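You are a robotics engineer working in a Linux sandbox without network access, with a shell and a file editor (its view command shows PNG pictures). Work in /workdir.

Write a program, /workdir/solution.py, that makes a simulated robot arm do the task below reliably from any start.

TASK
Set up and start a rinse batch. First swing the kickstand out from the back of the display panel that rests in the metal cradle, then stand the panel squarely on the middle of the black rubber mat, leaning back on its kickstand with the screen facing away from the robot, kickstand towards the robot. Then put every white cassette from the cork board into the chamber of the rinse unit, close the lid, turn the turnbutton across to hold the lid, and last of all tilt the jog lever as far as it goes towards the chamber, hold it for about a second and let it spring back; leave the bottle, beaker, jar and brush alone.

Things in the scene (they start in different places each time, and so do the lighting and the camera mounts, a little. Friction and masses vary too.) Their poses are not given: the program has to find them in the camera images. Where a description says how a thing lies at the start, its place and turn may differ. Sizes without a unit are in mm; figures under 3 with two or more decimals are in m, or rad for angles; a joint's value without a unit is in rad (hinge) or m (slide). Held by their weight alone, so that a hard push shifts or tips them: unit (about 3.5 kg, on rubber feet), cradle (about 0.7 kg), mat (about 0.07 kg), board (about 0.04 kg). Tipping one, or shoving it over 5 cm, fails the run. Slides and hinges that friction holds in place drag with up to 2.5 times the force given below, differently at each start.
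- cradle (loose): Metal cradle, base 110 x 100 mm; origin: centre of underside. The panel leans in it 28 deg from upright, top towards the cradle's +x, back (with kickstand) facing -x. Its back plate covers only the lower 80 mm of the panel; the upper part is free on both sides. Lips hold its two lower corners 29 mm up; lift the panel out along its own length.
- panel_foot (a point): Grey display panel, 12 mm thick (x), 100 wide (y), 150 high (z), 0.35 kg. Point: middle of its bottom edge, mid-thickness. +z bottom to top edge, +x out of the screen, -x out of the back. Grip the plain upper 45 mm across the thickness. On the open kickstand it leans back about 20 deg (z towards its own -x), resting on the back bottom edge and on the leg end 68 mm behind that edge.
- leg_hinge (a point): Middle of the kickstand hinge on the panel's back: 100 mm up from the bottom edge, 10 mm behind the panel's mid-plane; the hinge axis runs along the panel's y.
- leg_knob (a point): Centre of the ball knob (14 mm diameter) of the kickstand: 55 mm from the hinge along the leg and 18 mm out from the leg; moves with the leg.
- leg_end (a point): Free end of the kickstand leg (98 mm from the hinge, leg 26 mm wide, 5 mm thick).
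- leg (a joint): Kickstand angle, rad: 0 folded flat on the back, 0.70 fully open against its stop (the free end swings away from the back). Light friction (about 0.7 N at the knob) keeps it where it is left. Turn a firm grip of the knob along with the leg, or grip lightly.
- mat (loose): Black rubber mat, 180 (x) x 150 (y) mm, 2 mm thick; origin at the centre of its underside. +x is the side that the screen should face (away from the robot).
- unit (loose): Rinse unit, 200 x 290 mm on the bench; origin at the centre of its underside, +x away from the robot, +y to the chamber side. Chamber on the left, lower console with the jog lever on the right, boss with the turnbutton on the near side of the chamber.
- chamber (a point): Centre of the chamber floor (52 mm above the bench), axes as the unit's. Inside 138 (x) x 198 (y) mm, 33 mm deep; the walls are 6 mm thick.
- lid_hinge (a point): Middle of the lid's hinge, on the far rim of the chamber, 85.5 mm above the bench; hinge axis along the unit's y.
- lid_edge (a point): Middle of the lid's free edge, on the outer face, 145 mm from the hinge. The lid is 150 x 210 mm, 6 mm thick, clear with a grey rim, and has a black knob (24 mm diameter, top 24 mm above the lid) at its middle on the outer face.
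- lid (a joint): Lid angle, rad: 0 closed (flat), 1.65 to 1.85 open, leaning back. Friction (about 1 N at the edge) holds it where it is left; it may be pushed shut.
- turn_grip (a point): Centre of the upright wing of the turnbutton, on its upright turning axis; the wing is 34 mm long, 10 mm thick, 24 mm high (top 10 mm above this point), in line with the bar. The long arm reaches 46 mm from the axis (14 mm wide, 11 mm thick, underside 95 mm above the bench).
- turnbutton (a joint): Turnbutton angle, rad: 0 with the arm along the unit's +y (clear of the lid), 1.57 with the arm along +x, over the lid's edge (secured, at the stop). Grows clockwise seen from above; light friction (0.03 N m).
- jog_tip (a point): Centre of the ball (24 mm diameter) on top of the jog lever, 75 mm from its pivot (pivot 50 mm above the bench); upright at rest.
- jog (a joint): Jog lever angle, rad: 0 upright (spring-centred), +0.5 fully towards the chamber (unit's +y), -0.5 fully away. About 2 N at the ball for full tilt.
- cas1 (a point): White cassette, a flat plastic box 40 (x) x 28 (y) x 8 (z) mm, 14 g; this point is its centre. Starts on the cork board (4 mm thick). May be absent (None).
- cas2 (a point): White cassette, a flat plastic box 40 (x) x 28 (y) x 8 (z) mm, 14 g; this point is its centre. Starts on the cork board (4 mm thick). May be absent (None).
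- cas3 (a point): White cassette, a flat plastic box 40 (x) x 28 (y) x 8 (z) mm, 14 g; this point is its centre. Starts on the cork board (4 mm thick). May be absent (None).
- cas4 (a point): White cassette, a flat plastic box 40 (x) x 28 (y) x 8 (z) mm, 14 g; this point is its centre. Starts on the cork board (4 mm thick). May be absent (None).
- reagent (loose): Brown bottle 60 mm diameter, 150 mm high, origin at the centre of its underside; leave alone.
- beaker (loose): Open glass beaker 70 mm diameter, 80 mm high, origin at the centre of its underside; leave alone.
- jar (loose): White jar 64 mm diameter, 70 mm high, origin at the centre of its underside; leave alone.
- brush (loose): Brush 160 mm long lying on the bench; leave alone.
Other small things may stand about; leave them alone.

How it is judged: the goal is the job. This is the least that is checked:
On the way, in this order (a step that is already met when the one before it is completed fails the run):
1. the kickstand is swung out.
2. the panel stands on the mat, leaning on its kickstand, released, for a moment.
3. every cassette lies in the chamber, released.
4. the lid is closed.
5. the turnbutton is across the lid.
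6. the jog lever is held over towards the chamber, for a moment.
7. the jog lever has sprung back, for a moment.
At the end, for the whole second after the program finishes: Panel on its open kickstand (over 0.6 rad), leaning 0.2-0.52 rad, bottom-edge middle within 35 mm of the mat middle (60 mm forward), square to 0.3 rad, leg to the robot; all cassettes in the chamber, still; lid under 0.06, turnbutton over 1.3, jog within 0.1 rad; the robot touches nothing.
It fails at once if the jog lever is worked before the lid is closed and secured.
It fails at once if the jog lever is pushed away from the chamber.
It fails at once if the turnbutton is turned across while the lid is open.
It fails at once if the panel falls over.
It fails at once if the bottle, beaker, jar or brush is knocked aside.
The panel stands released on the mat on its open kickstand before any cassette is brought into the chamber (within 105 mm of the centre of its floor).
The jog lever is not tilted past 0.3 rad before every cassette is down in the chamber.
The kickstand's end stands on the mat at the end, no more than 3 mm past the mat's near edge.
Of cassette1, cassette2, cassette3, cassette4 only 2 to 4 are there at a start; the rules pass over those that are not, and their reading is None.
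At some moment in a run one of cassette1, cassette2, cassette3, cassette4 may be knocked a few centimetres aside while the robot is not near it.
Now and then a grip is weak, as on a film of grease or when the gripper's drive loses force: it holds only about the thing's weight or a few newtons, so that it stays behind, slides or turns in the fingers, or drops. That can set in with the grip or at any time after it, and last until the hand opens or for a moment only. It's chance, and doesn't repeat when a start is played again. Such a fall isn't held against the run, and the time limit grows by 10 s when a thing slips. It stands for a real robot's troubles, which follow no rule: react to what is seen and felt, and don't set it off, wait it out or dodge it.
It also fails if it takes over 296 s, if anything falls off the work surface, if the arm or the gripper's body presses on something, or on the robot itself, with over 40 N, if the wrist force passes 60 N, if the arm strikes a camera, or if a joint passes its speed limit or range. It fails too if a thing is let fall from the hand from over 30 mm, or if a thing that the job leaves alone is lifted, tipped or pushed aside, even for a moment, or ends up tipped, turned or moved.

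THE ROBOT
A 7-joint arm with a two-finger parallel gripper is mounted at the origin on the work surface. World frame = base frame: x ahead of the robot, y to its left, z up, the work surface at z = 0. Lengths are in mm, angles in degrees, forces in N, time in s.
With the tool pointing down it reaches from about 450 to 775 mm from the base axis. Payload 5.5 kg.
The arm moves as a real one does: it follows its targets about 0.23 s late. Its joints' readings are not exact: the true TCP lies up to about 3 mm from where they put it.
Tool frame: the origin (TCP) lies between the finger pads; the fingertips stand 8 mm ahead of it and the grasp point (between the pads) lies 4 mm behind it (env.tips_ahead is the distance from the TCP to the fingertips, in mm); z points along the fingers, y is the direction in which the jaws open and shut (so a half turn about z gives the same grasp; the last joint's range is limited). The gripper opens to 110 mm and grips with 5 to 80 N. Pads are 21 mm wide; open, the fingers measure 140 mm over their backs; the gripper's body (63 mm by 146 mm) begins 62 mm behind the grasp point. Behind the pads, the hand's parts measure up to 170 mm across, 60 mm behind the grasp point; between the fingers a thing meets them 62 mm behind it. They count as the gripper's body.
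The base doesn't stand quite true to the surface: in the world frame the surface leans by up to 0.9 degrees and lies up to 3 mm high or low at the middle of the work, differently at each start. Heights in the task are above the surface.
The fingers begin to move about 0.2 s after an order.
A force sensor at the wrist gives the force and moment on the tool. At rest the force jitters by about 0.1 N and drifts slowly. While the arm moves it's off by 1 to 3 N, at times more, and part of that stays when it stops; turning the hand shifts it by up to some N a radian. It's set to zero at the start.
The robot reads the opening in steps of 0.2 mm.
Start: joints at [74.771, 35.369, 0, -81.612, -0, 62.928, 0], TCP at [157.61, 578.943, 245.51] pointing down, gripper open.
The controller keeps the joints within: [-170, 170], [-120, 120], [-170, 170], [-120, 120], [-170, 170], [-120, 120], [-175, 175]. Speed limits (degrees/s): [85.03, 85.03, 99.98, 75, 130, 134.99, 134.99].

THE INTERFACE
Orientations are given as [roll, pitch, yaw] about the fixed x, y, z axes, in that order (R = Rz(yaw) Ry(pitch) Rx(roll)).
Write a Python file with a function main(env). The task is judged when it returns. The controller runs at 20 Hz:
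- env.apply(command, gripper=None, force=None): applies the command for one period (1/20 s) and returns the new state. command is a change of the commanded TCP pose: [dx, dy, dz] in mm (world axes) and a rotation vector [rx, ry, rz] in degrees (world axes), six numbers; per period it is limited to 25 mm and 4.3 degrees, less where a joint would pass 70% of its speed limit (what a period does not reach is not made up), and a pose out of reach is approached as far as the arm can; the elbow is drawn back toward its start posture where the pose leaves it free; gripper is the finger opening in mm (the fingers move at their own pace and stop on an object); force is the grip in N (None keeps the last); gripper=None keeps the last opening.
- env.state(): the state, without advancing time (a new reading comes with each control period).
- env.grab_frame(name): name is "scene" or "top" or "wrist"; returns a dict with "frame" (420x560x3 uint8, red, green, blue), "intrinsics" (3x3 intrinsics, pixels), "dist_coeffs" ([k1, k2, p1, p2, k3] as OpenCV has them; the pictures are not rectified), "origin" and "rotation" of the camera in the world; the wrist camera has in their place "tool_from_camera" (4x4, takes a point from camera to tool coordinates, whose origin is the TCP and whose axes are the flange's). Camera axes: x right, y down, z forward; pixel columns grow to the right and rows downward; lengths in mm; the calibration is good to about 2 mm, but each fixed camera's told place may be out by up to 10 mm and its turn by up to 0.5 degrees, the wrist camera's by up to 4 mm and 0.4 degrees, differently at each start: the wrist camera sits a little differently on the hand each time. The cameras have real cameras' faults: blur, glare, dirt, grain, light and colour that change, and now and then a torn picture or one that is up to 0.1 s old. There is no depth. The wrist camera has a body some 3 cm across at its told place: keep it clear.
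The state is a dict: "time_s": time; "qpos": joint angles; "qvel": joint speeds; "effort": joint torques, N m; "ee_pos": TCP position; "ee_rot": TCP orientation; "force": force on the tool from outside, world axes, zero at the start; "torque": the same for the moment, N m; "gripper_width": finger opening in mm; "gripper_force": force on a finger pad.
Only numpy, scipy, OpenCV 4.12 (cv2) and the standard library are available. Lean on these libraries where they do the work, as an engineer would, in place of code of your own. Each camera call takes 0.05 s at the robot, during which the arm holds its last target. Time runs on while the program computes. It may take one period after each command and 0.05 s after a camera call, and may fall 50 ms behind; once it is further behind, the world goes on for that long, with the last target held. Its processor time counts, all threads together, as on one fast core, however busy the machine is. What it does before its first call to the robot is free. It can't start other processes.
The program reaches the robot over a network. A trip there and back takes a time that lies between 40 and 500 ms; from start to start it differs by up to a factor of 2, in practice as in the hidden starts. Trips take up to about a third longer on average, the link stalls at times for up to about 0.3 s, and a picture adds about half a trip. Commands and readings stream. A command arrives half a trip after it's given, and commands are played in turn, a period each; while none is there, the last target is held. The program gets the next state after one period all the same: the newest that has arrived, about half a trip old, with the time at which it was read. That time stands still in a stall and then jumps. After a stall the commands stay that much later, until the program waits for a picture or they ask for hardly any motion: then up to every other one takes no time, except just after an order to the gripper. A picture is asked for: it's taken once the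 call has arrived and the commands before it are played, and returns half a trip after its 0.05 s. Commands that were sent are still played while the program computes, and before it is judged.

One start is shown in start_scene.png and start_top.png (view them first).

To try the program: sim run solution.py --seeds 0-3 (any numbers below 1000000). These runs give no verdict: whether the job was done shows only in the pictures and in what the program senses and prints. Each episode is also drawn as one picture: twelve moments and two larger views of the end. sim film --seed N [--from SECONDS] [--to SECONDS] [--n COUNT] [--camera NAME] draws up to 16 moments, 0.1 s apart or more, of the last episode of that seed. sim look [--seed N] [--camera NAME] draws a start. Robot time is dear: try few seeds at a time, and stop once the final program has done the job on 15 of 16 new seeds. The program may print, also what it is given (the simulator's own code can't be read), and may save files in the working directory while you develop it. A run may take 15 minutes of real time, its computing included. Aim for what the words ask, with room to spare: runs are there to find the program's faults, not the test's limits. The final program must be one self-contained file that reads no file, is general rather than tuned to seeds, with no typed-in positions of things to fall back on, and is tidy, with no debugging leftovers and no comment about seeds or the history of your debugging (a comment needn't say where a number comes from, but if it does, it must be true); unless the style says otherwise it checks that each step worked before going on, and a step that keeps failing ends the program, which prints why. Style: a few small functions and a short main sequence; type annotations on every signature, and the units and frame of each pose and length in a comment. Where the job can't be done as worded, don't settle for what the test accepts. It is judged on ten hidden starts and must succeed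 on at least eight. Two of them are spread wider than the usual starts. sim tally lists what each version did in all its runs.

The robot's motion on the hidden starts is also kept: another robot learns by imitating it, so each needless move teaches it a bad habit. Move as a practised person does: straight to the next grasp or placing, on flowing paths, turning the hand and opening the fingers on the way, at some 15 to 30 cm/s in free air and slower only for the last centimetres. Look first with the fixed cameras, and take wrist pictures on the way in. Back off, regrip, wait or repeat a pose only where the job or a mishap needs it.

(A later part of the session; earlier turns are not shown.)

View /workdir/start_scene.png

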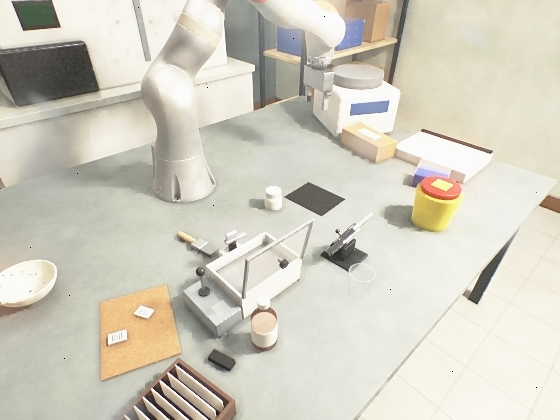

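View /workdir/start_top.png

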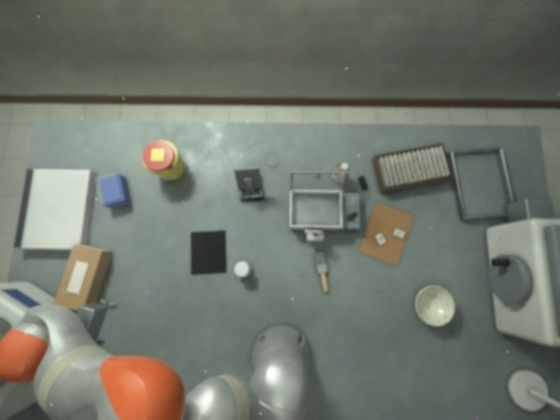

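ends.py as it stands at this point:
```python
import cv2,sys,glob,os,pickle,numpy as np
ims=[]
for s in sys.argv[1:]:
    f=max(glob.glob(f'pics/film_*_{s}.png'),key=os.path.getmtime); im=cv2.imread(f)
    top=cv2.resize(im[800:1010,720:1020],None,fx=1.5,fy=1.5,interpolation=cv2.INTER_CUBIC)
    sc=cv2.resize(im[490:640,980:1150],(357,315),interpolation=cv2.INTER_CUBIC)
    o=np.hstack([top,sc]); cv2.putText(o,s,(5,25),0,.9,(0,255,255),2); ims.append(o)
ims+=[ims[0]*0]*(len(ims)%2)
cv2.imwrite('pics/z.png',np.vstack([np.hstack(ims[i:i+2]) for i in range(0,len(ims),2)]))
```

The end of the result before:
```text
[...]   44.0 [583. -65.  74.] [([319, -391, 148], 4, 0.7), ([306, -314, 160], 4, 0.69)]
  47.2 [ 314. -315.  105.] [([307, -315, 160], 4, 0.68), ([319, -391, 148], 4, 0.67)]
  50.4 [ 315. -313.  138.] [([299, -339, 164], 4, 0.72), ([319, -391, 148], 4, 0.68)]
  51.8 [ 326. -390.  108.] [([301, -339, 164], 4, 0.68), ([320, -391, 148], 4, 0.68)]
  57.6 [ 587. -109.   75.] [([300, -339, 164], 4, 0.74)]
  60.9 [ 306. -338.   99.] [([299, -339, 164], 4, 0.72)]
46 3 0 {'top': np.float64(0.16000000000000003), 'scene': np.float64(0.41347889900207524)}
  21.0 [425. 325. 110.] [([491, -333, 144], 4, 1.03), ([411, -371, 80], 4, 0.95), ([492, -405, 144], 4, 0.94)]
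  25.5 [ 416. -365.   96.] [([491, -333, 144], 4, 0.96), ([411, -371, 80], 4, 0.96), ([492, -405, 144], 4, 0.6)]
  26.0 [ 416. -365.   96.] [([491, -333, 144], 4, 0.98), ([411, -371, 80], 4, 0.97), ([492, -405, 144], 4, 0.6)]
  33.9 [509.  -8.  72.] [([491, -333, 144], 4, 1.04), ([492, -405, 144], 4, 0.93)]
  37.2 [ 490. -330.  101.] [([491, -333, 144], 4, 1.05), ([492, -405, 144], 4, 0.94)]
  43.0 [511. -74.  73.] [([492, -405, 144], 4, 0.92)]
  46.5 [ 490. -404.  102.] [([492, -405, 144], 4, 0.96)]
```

```bash
cd /workdir && sed -i 's/sc=cv2.resize(im\[490:640,980:1150\],(357,315)/sc=cv2.resize(im[490:660,935:1135],(370,315)/' ends.py && md5sum solution.py && sim run solution.py --seeds 203,300,301,302,303,304 | grep -v 'printed:' && python3 ends.py 203 300 301 302 303 304
```

View /workdir/pics/z.png

```text
ba74a27205e81f9274bffae31170f309  solution.py
seed 203: ran (75.55 s, 2.55 s of it while the program computed)
  peaks (forces smoothed over 0.04 s; joint_speed as a share of its limit): {'wrist_N': 24.19, 'joint_speed': 0.55}
    The rinse batch is started.
seed 300: ran (62.43 s, 2.1 s of it while the program computed)
  peaks (forces smoothed over 0.04 s; joint_speed as a share of its limit): {'wrist_N': 23.53, 'joint_speed': 0.56}
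    The rinse batch is started.
seed 301: ran (82.7 s, 2.53 s of it while the program computed)
  peaks (forces smoothed over 0.04 s; joint_speed as a share of its limit): {'wrist_N': 28.37, 'joint_speed': 0.57}
    The rinse batch is started.
seed 302: ran (80.1 s, 2.27 s of it while the program computed)
  peaks (forces smoothed over 0.04 s; joint_speed as a share of its limit): {'wrist_N': 27.04, 'joint_speed': 0.58}
    The rinse batch is started.
seed 303: ran (75.66 s, 2.99 s of it while the program computed)
  peaks (forces smoothed over 0.04 s; joint_speed as a share of its limit): {'wrist_N': 21.35, 'joint_speed': 0.57}
    The rinse batch is started.
seed 304: ran (69.73 s, 1.72 s of it while the program computed)
  peaks (forces smoothed over 0.04 s; joint_speed as a share of its limit): {'wrist_N': 19.17, 'joint_speed': 0.54}
    The rinse batch is started.
seed 203 drawn, picture: /workdir/pics/film_94_203.png
seed 300 drawn, picture: /workdir/pics/film_94_300.png
seed 301 drawn, picture: /workdir/pics/film_94_301.png
seed 302 drawn, picture: /workdir/pics/film_94_302.png
seed 303 drawn, picture: /workdir/pics/film_94_303.png
seed 304 drawn, picture: /workdir/pics/film_94_304.png
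6 run
```

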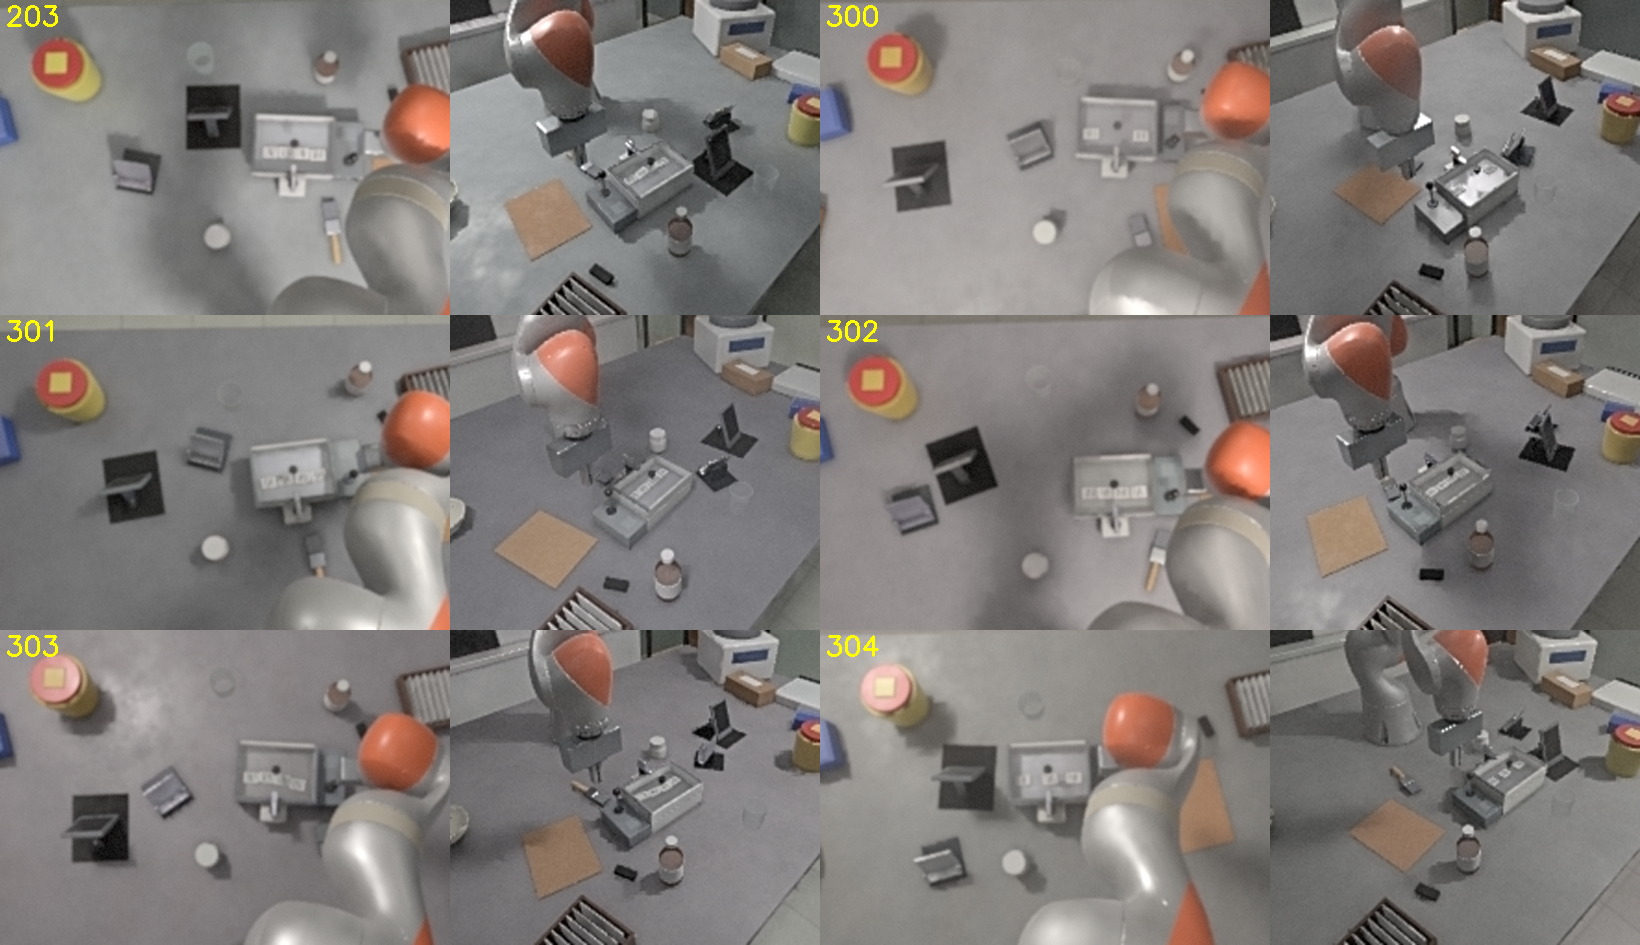

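```bash
cd /workdir && sim run solution.py --seeds 305-310 | grep -v 'printed:' && python3 ends.py 305 306 307 308 309 310
```

View /workdir/pics/z.png

```text
seed 305: ran (64.88 s, 1.48 s of it while the program computed)
  peaks (forces smoothed over 0.04 s; joint_speed as a share of its limit): {'wrist_N': 25.11, 'joint_speed': 0.58}
    The rinse batch is started.
seed 306: ran (70.83 s, 2.22 s of it while the program computed)
  peaks (forces smoothed over 0.04 s; joint_speed as a share of its limit): {'wrist_N': 20.23, 'joint_speed': 0.58}
    The rinse batch is started.
seed 307: ran (73.08 s, 2.01 s of it while the program computed)
  peaks (forces smoothed over 0.04 s; joint_speed as a share of its limit): {'wrist_N': 19.19, 'joint_speed': 0.56}
    The rinse batch is started.
seed 308: ran (62.31 s, 1.64 s of it while the program computed)
  peaks (forces smoothed over 0.04 s; joint_speed as a share of its limit): {'wrist_N': 22.75, 'joint_speed': 0.55}
    The rinse batch is started.
seed 309: ran (62.07 s, 1.88 s of it while the program computed)
  peaks (forces smoothed over 0.04 s; joint_speed as a share of its limit): {'wrist_N': 18.89, 'joint_speed': 0.57}
    The rinse batch is started.
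seed 310: ran (69.35 s, 1.82 s of it while the program computed)
  peaks (forces smoothed over 0.04 s; joint_speed as a share of its limit): {'wrist_N': 33.04, 'joint_speed': 0.58}
    The rinse batch is started.
seed 305 drawn, picture: /workdir/pics/film_100_305.png
seed 306 drawn, picture: /workdir/pics/film_100_306.png
seed 307 drawn, picture: /workdir/pics/film_100_307.png
seed 308 drawn, picture: /workdir/pics/film_100_308.png
seed 309 drawn, picture: /workdir/pics/film_100_309.png
seed 310 drawn, picture: /workdir/pics/film_100_310.png
6 run
```

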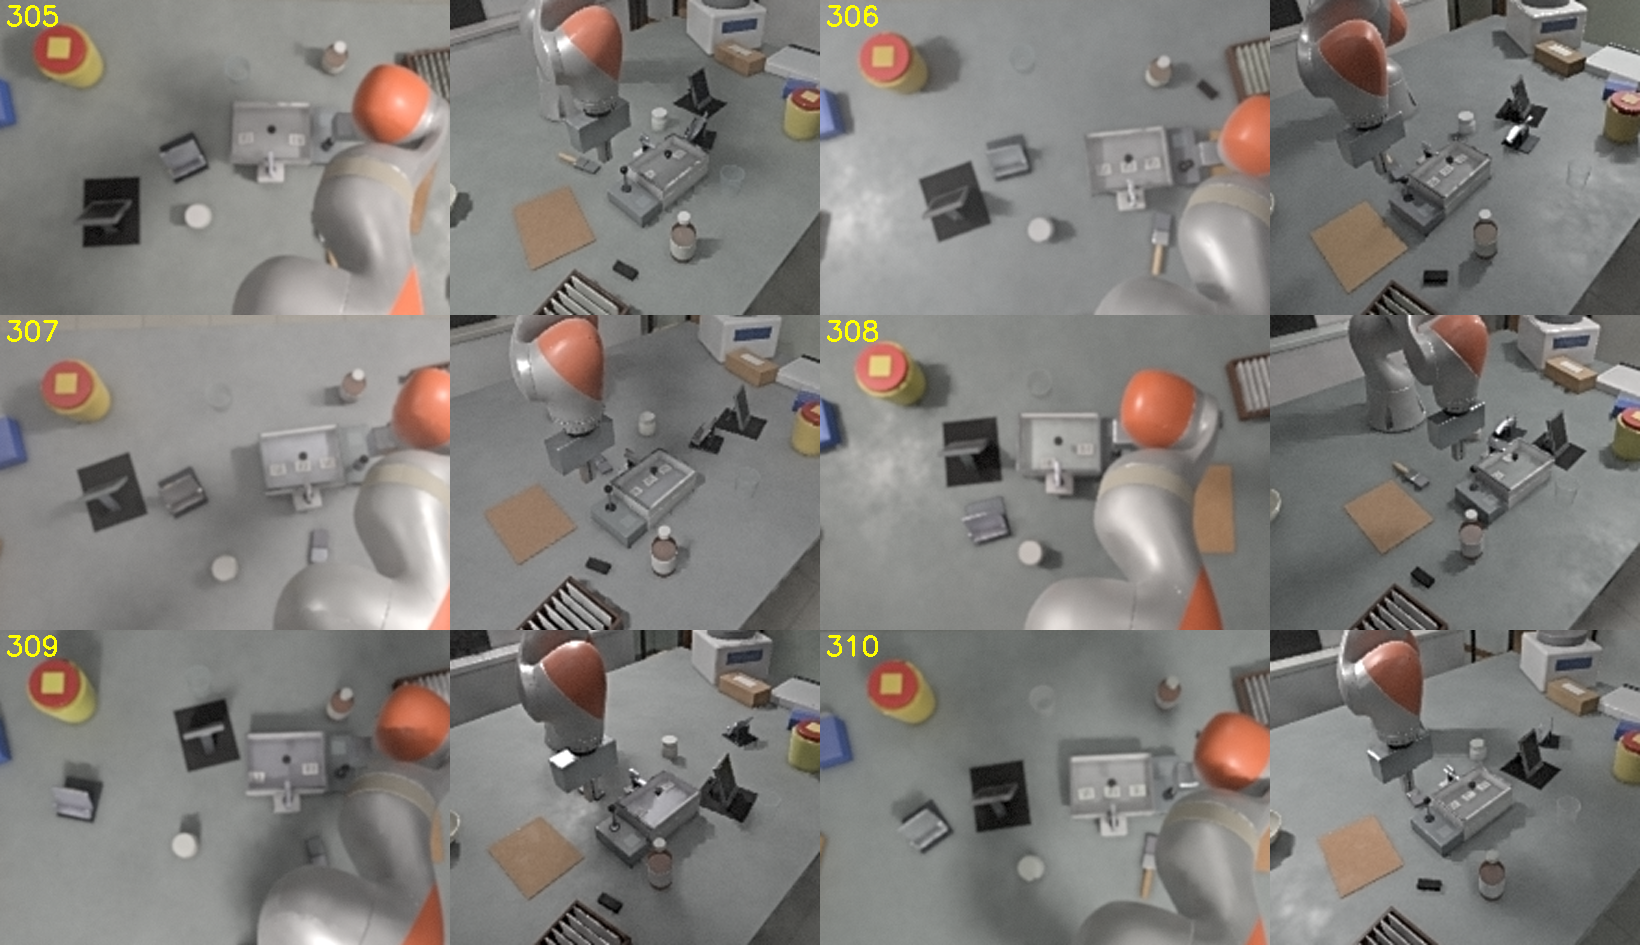

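```bash
cd /workdir && sim run solution.py --seeds 311-315 | grep -v 'printed:' && python3 ends.py 311 312 313 314 315
```

View /workdir/pics/z.png

```text
seed 311: ran (64.59 s, 2.02 s of it while the program computed)
  peaks (forces smoothed over 0.04 s; joint_speed as a share of its limit): {'wrist_N': 24.01, 'joint_speed': 0.52}
    The rinse batch is started.
seed 312: ran (64.4 s, 1.65 s of it while the program computed)
  peaks (forces smoothed over 0.04 s; joint_speed as a share of its limit): {'wrist_N': 18.93, 'joint_speed': 0.58}
    The rinse batch is started.
seed 313: ran (80.58 s, 2.04 s of it while the program computed)
  peaks (forces smoothed over 0.04 s; joint_speed as a share of its limit): {'wrist_N': 24.07, 'joint_speed': 0.61}
    The rinse batch is started.
seed 314: ran (70.21 s, 2.08 s of it while the program computed)
  peaks (forces smoothed over 0.04 s; joint_speed as a share of its limit): {'wrist_N': 19.47, 'joint_speed': 0.53}
    The rinse batch is started.
seed 315: ran (75.62 s, 1.85 s of it while the program computed)
  peaks (forces smoothed over 0.04 s; joint_speed as a share of its limit): {'wrist_N': 24.81, 'joint_speed': 0.58}
    The rinse batch is started.
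seed 311 drawn, picture: /workdir/pics/film_105_311.png
seed 312 drawn, picture: /workdir/pics/film_105_312.png
seed 313 drawn, picture: /workdir/pics/film_105_313.png
seed 314 drawn, picture: /workdir/pics/film_105_314.png
seed 315 drawn, picture: /workdir/pics/film_105_315.png
5 run
```

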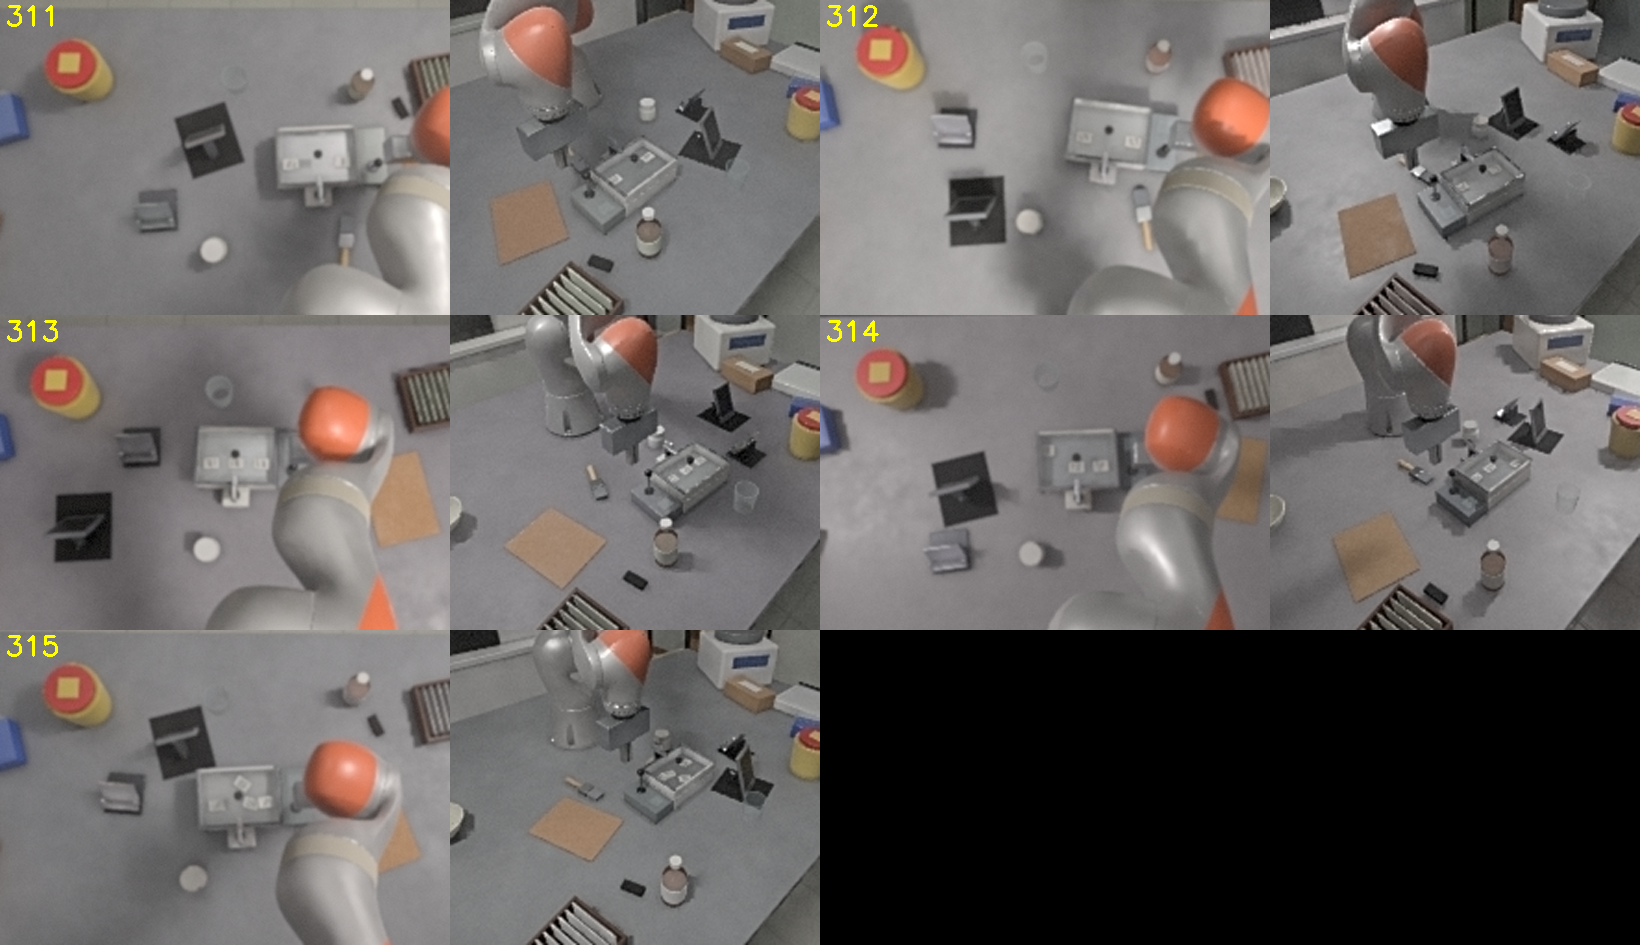

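```bash
cd /workdir && python3 - <<'E'
import cv2,glob,os,numpy as np
ims=[]
for s in range(300,316):
    im=cv2.imread(max(glob.glob(f'pics/film_*_{s}.png'),key=os.path.getmtime))
    a,b=[cv2.cvtColor(x,cv2.COLOR_BGR2GRAY)[85:205,70:240] for x in (im[:225,:300],im[450:675,900:])]
    b=np.clip(b*(np.median(a)/np.median(b)),0,255).astype('u1')
    o=cv2.resize(np.dstack([b,b,a]),None,fx=2.4,fy=2.4,interpolation=cv2.INTER_CUBIC); cv2.putText(o,str(s),(5,20),0,.7,(0,255,255),2); ims.append(o)
cv2.imwrite('pics/z.png',np.vstack([np.hstack(ims[i:i+4]) for i in range(0,16,4)]))
E
md5sum solution.py; grep -niE 'seed|debug|pickle|open\(|todo' solution.py; grep -n 'print(' solution.py; wc -l solution.py; sim tally | tail -32 | cut -c1-220
```

View /workdir/pics/z.png

```text
ba74a27205e81f9274bffae31170f309  solution.py
1284:        print("The rinse batch is started.")
1286:        print(f"Stopped: {failure}.")
1286 solution.py
versions 1-8: 50 runs
version 9, dev.py: 2 runs, on seeds 1,3; peak wrist force 30 N, highest fall 2 mm, largest shift of a thing to be left alone 2 mm
version 10, dev.py: 4 runs, on seeds 2,5,12,24; peak wrist force 61 N, highest fall 2 mm, largest shift of a thing to be left alone 4 mm
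version 11, dev.py: 8 runs, on seeds 7,10,13,18,22,24,27-28; peak wrist force 42 N, highest fall 7 mm, largest shift of a thing to be left alone 57 mm
version 12, dev.py: 5 runs, on seeds 10,27,40-42; peak wrist force 70 N, highest fall 7 mm, largest shift of a thing to be left alone 10 mm
version 13, dev.py: 6 runs, on seeds 41,43-47; peak wrist force 28 N, highest fall 15 mm, largest shift of a thing to be left alone 3 mm
version 14, dev.py: 1 runs, on seeds 45; peak wrist force 20 N, highest fall 18 mm, largest shift of a thing to be left alone 10 mm
version 15, dev.py: 1 runs, on seeds 45; peak wrist force 19 N, highest fall 16 mm, largest shift of a thing to be left alone 3 mm
version 16, solution.py: 4 runs, on seeds 100-103; peak wrist force 24 N, highest fall 6 mm, largest shift of a thing to be left alone 3 mm
version 17, dev.py: 1 runs, on seeds 103; peak wrist force 18 N, highest fall 5 mm, largest shift of a thing to be left alone 3 mm
version 18, solution.py: 5 runs, on seeds 103,200-203; peak wrist force 32 N, highest fall 7 mm, largest shift of a thing to be left alone 3 mm
version 19, dev.py: 1 runs, on seeds 203; peak wrist force 0 N, highest fall 0 mm, largest shift of a thing to be left alone 0 mm
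version 20, solution.py as it stands: 17 runs, on seeds 203,300-315; peak wrist force 33 N, highest fall 12 mm, largest shift of a thing to be left alone 3 mm
```

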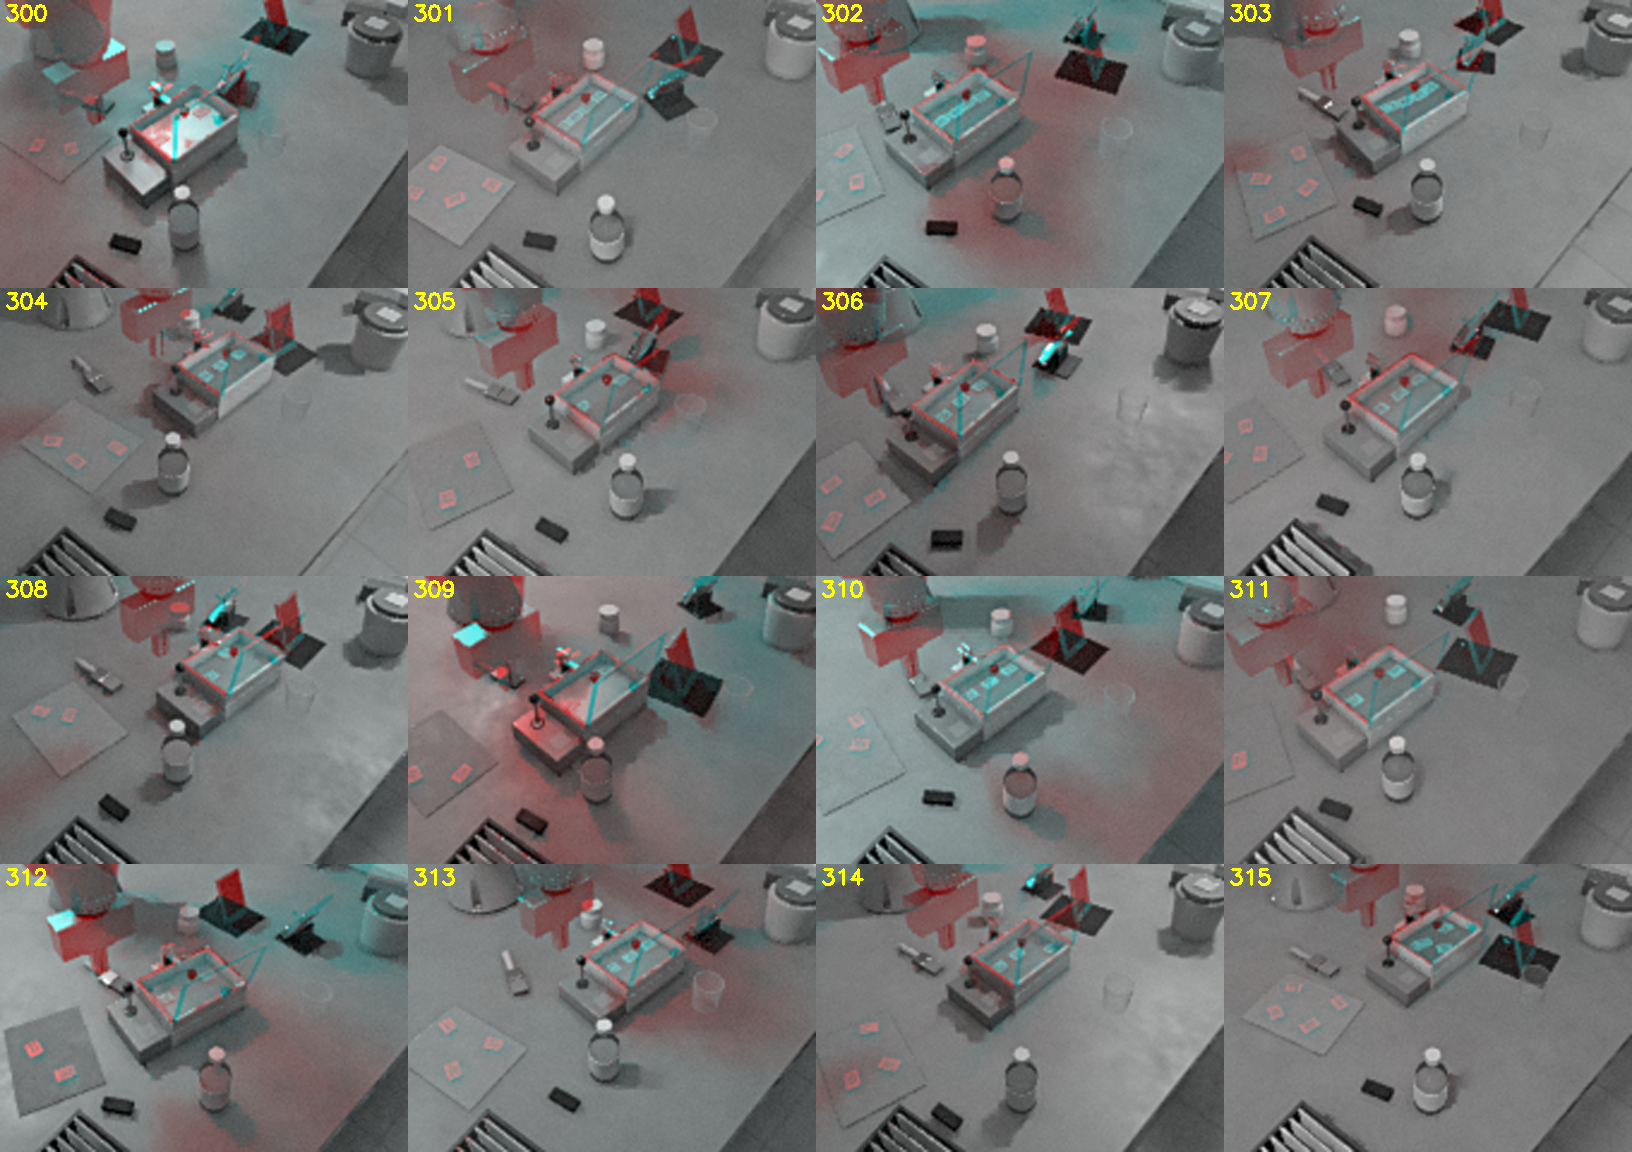

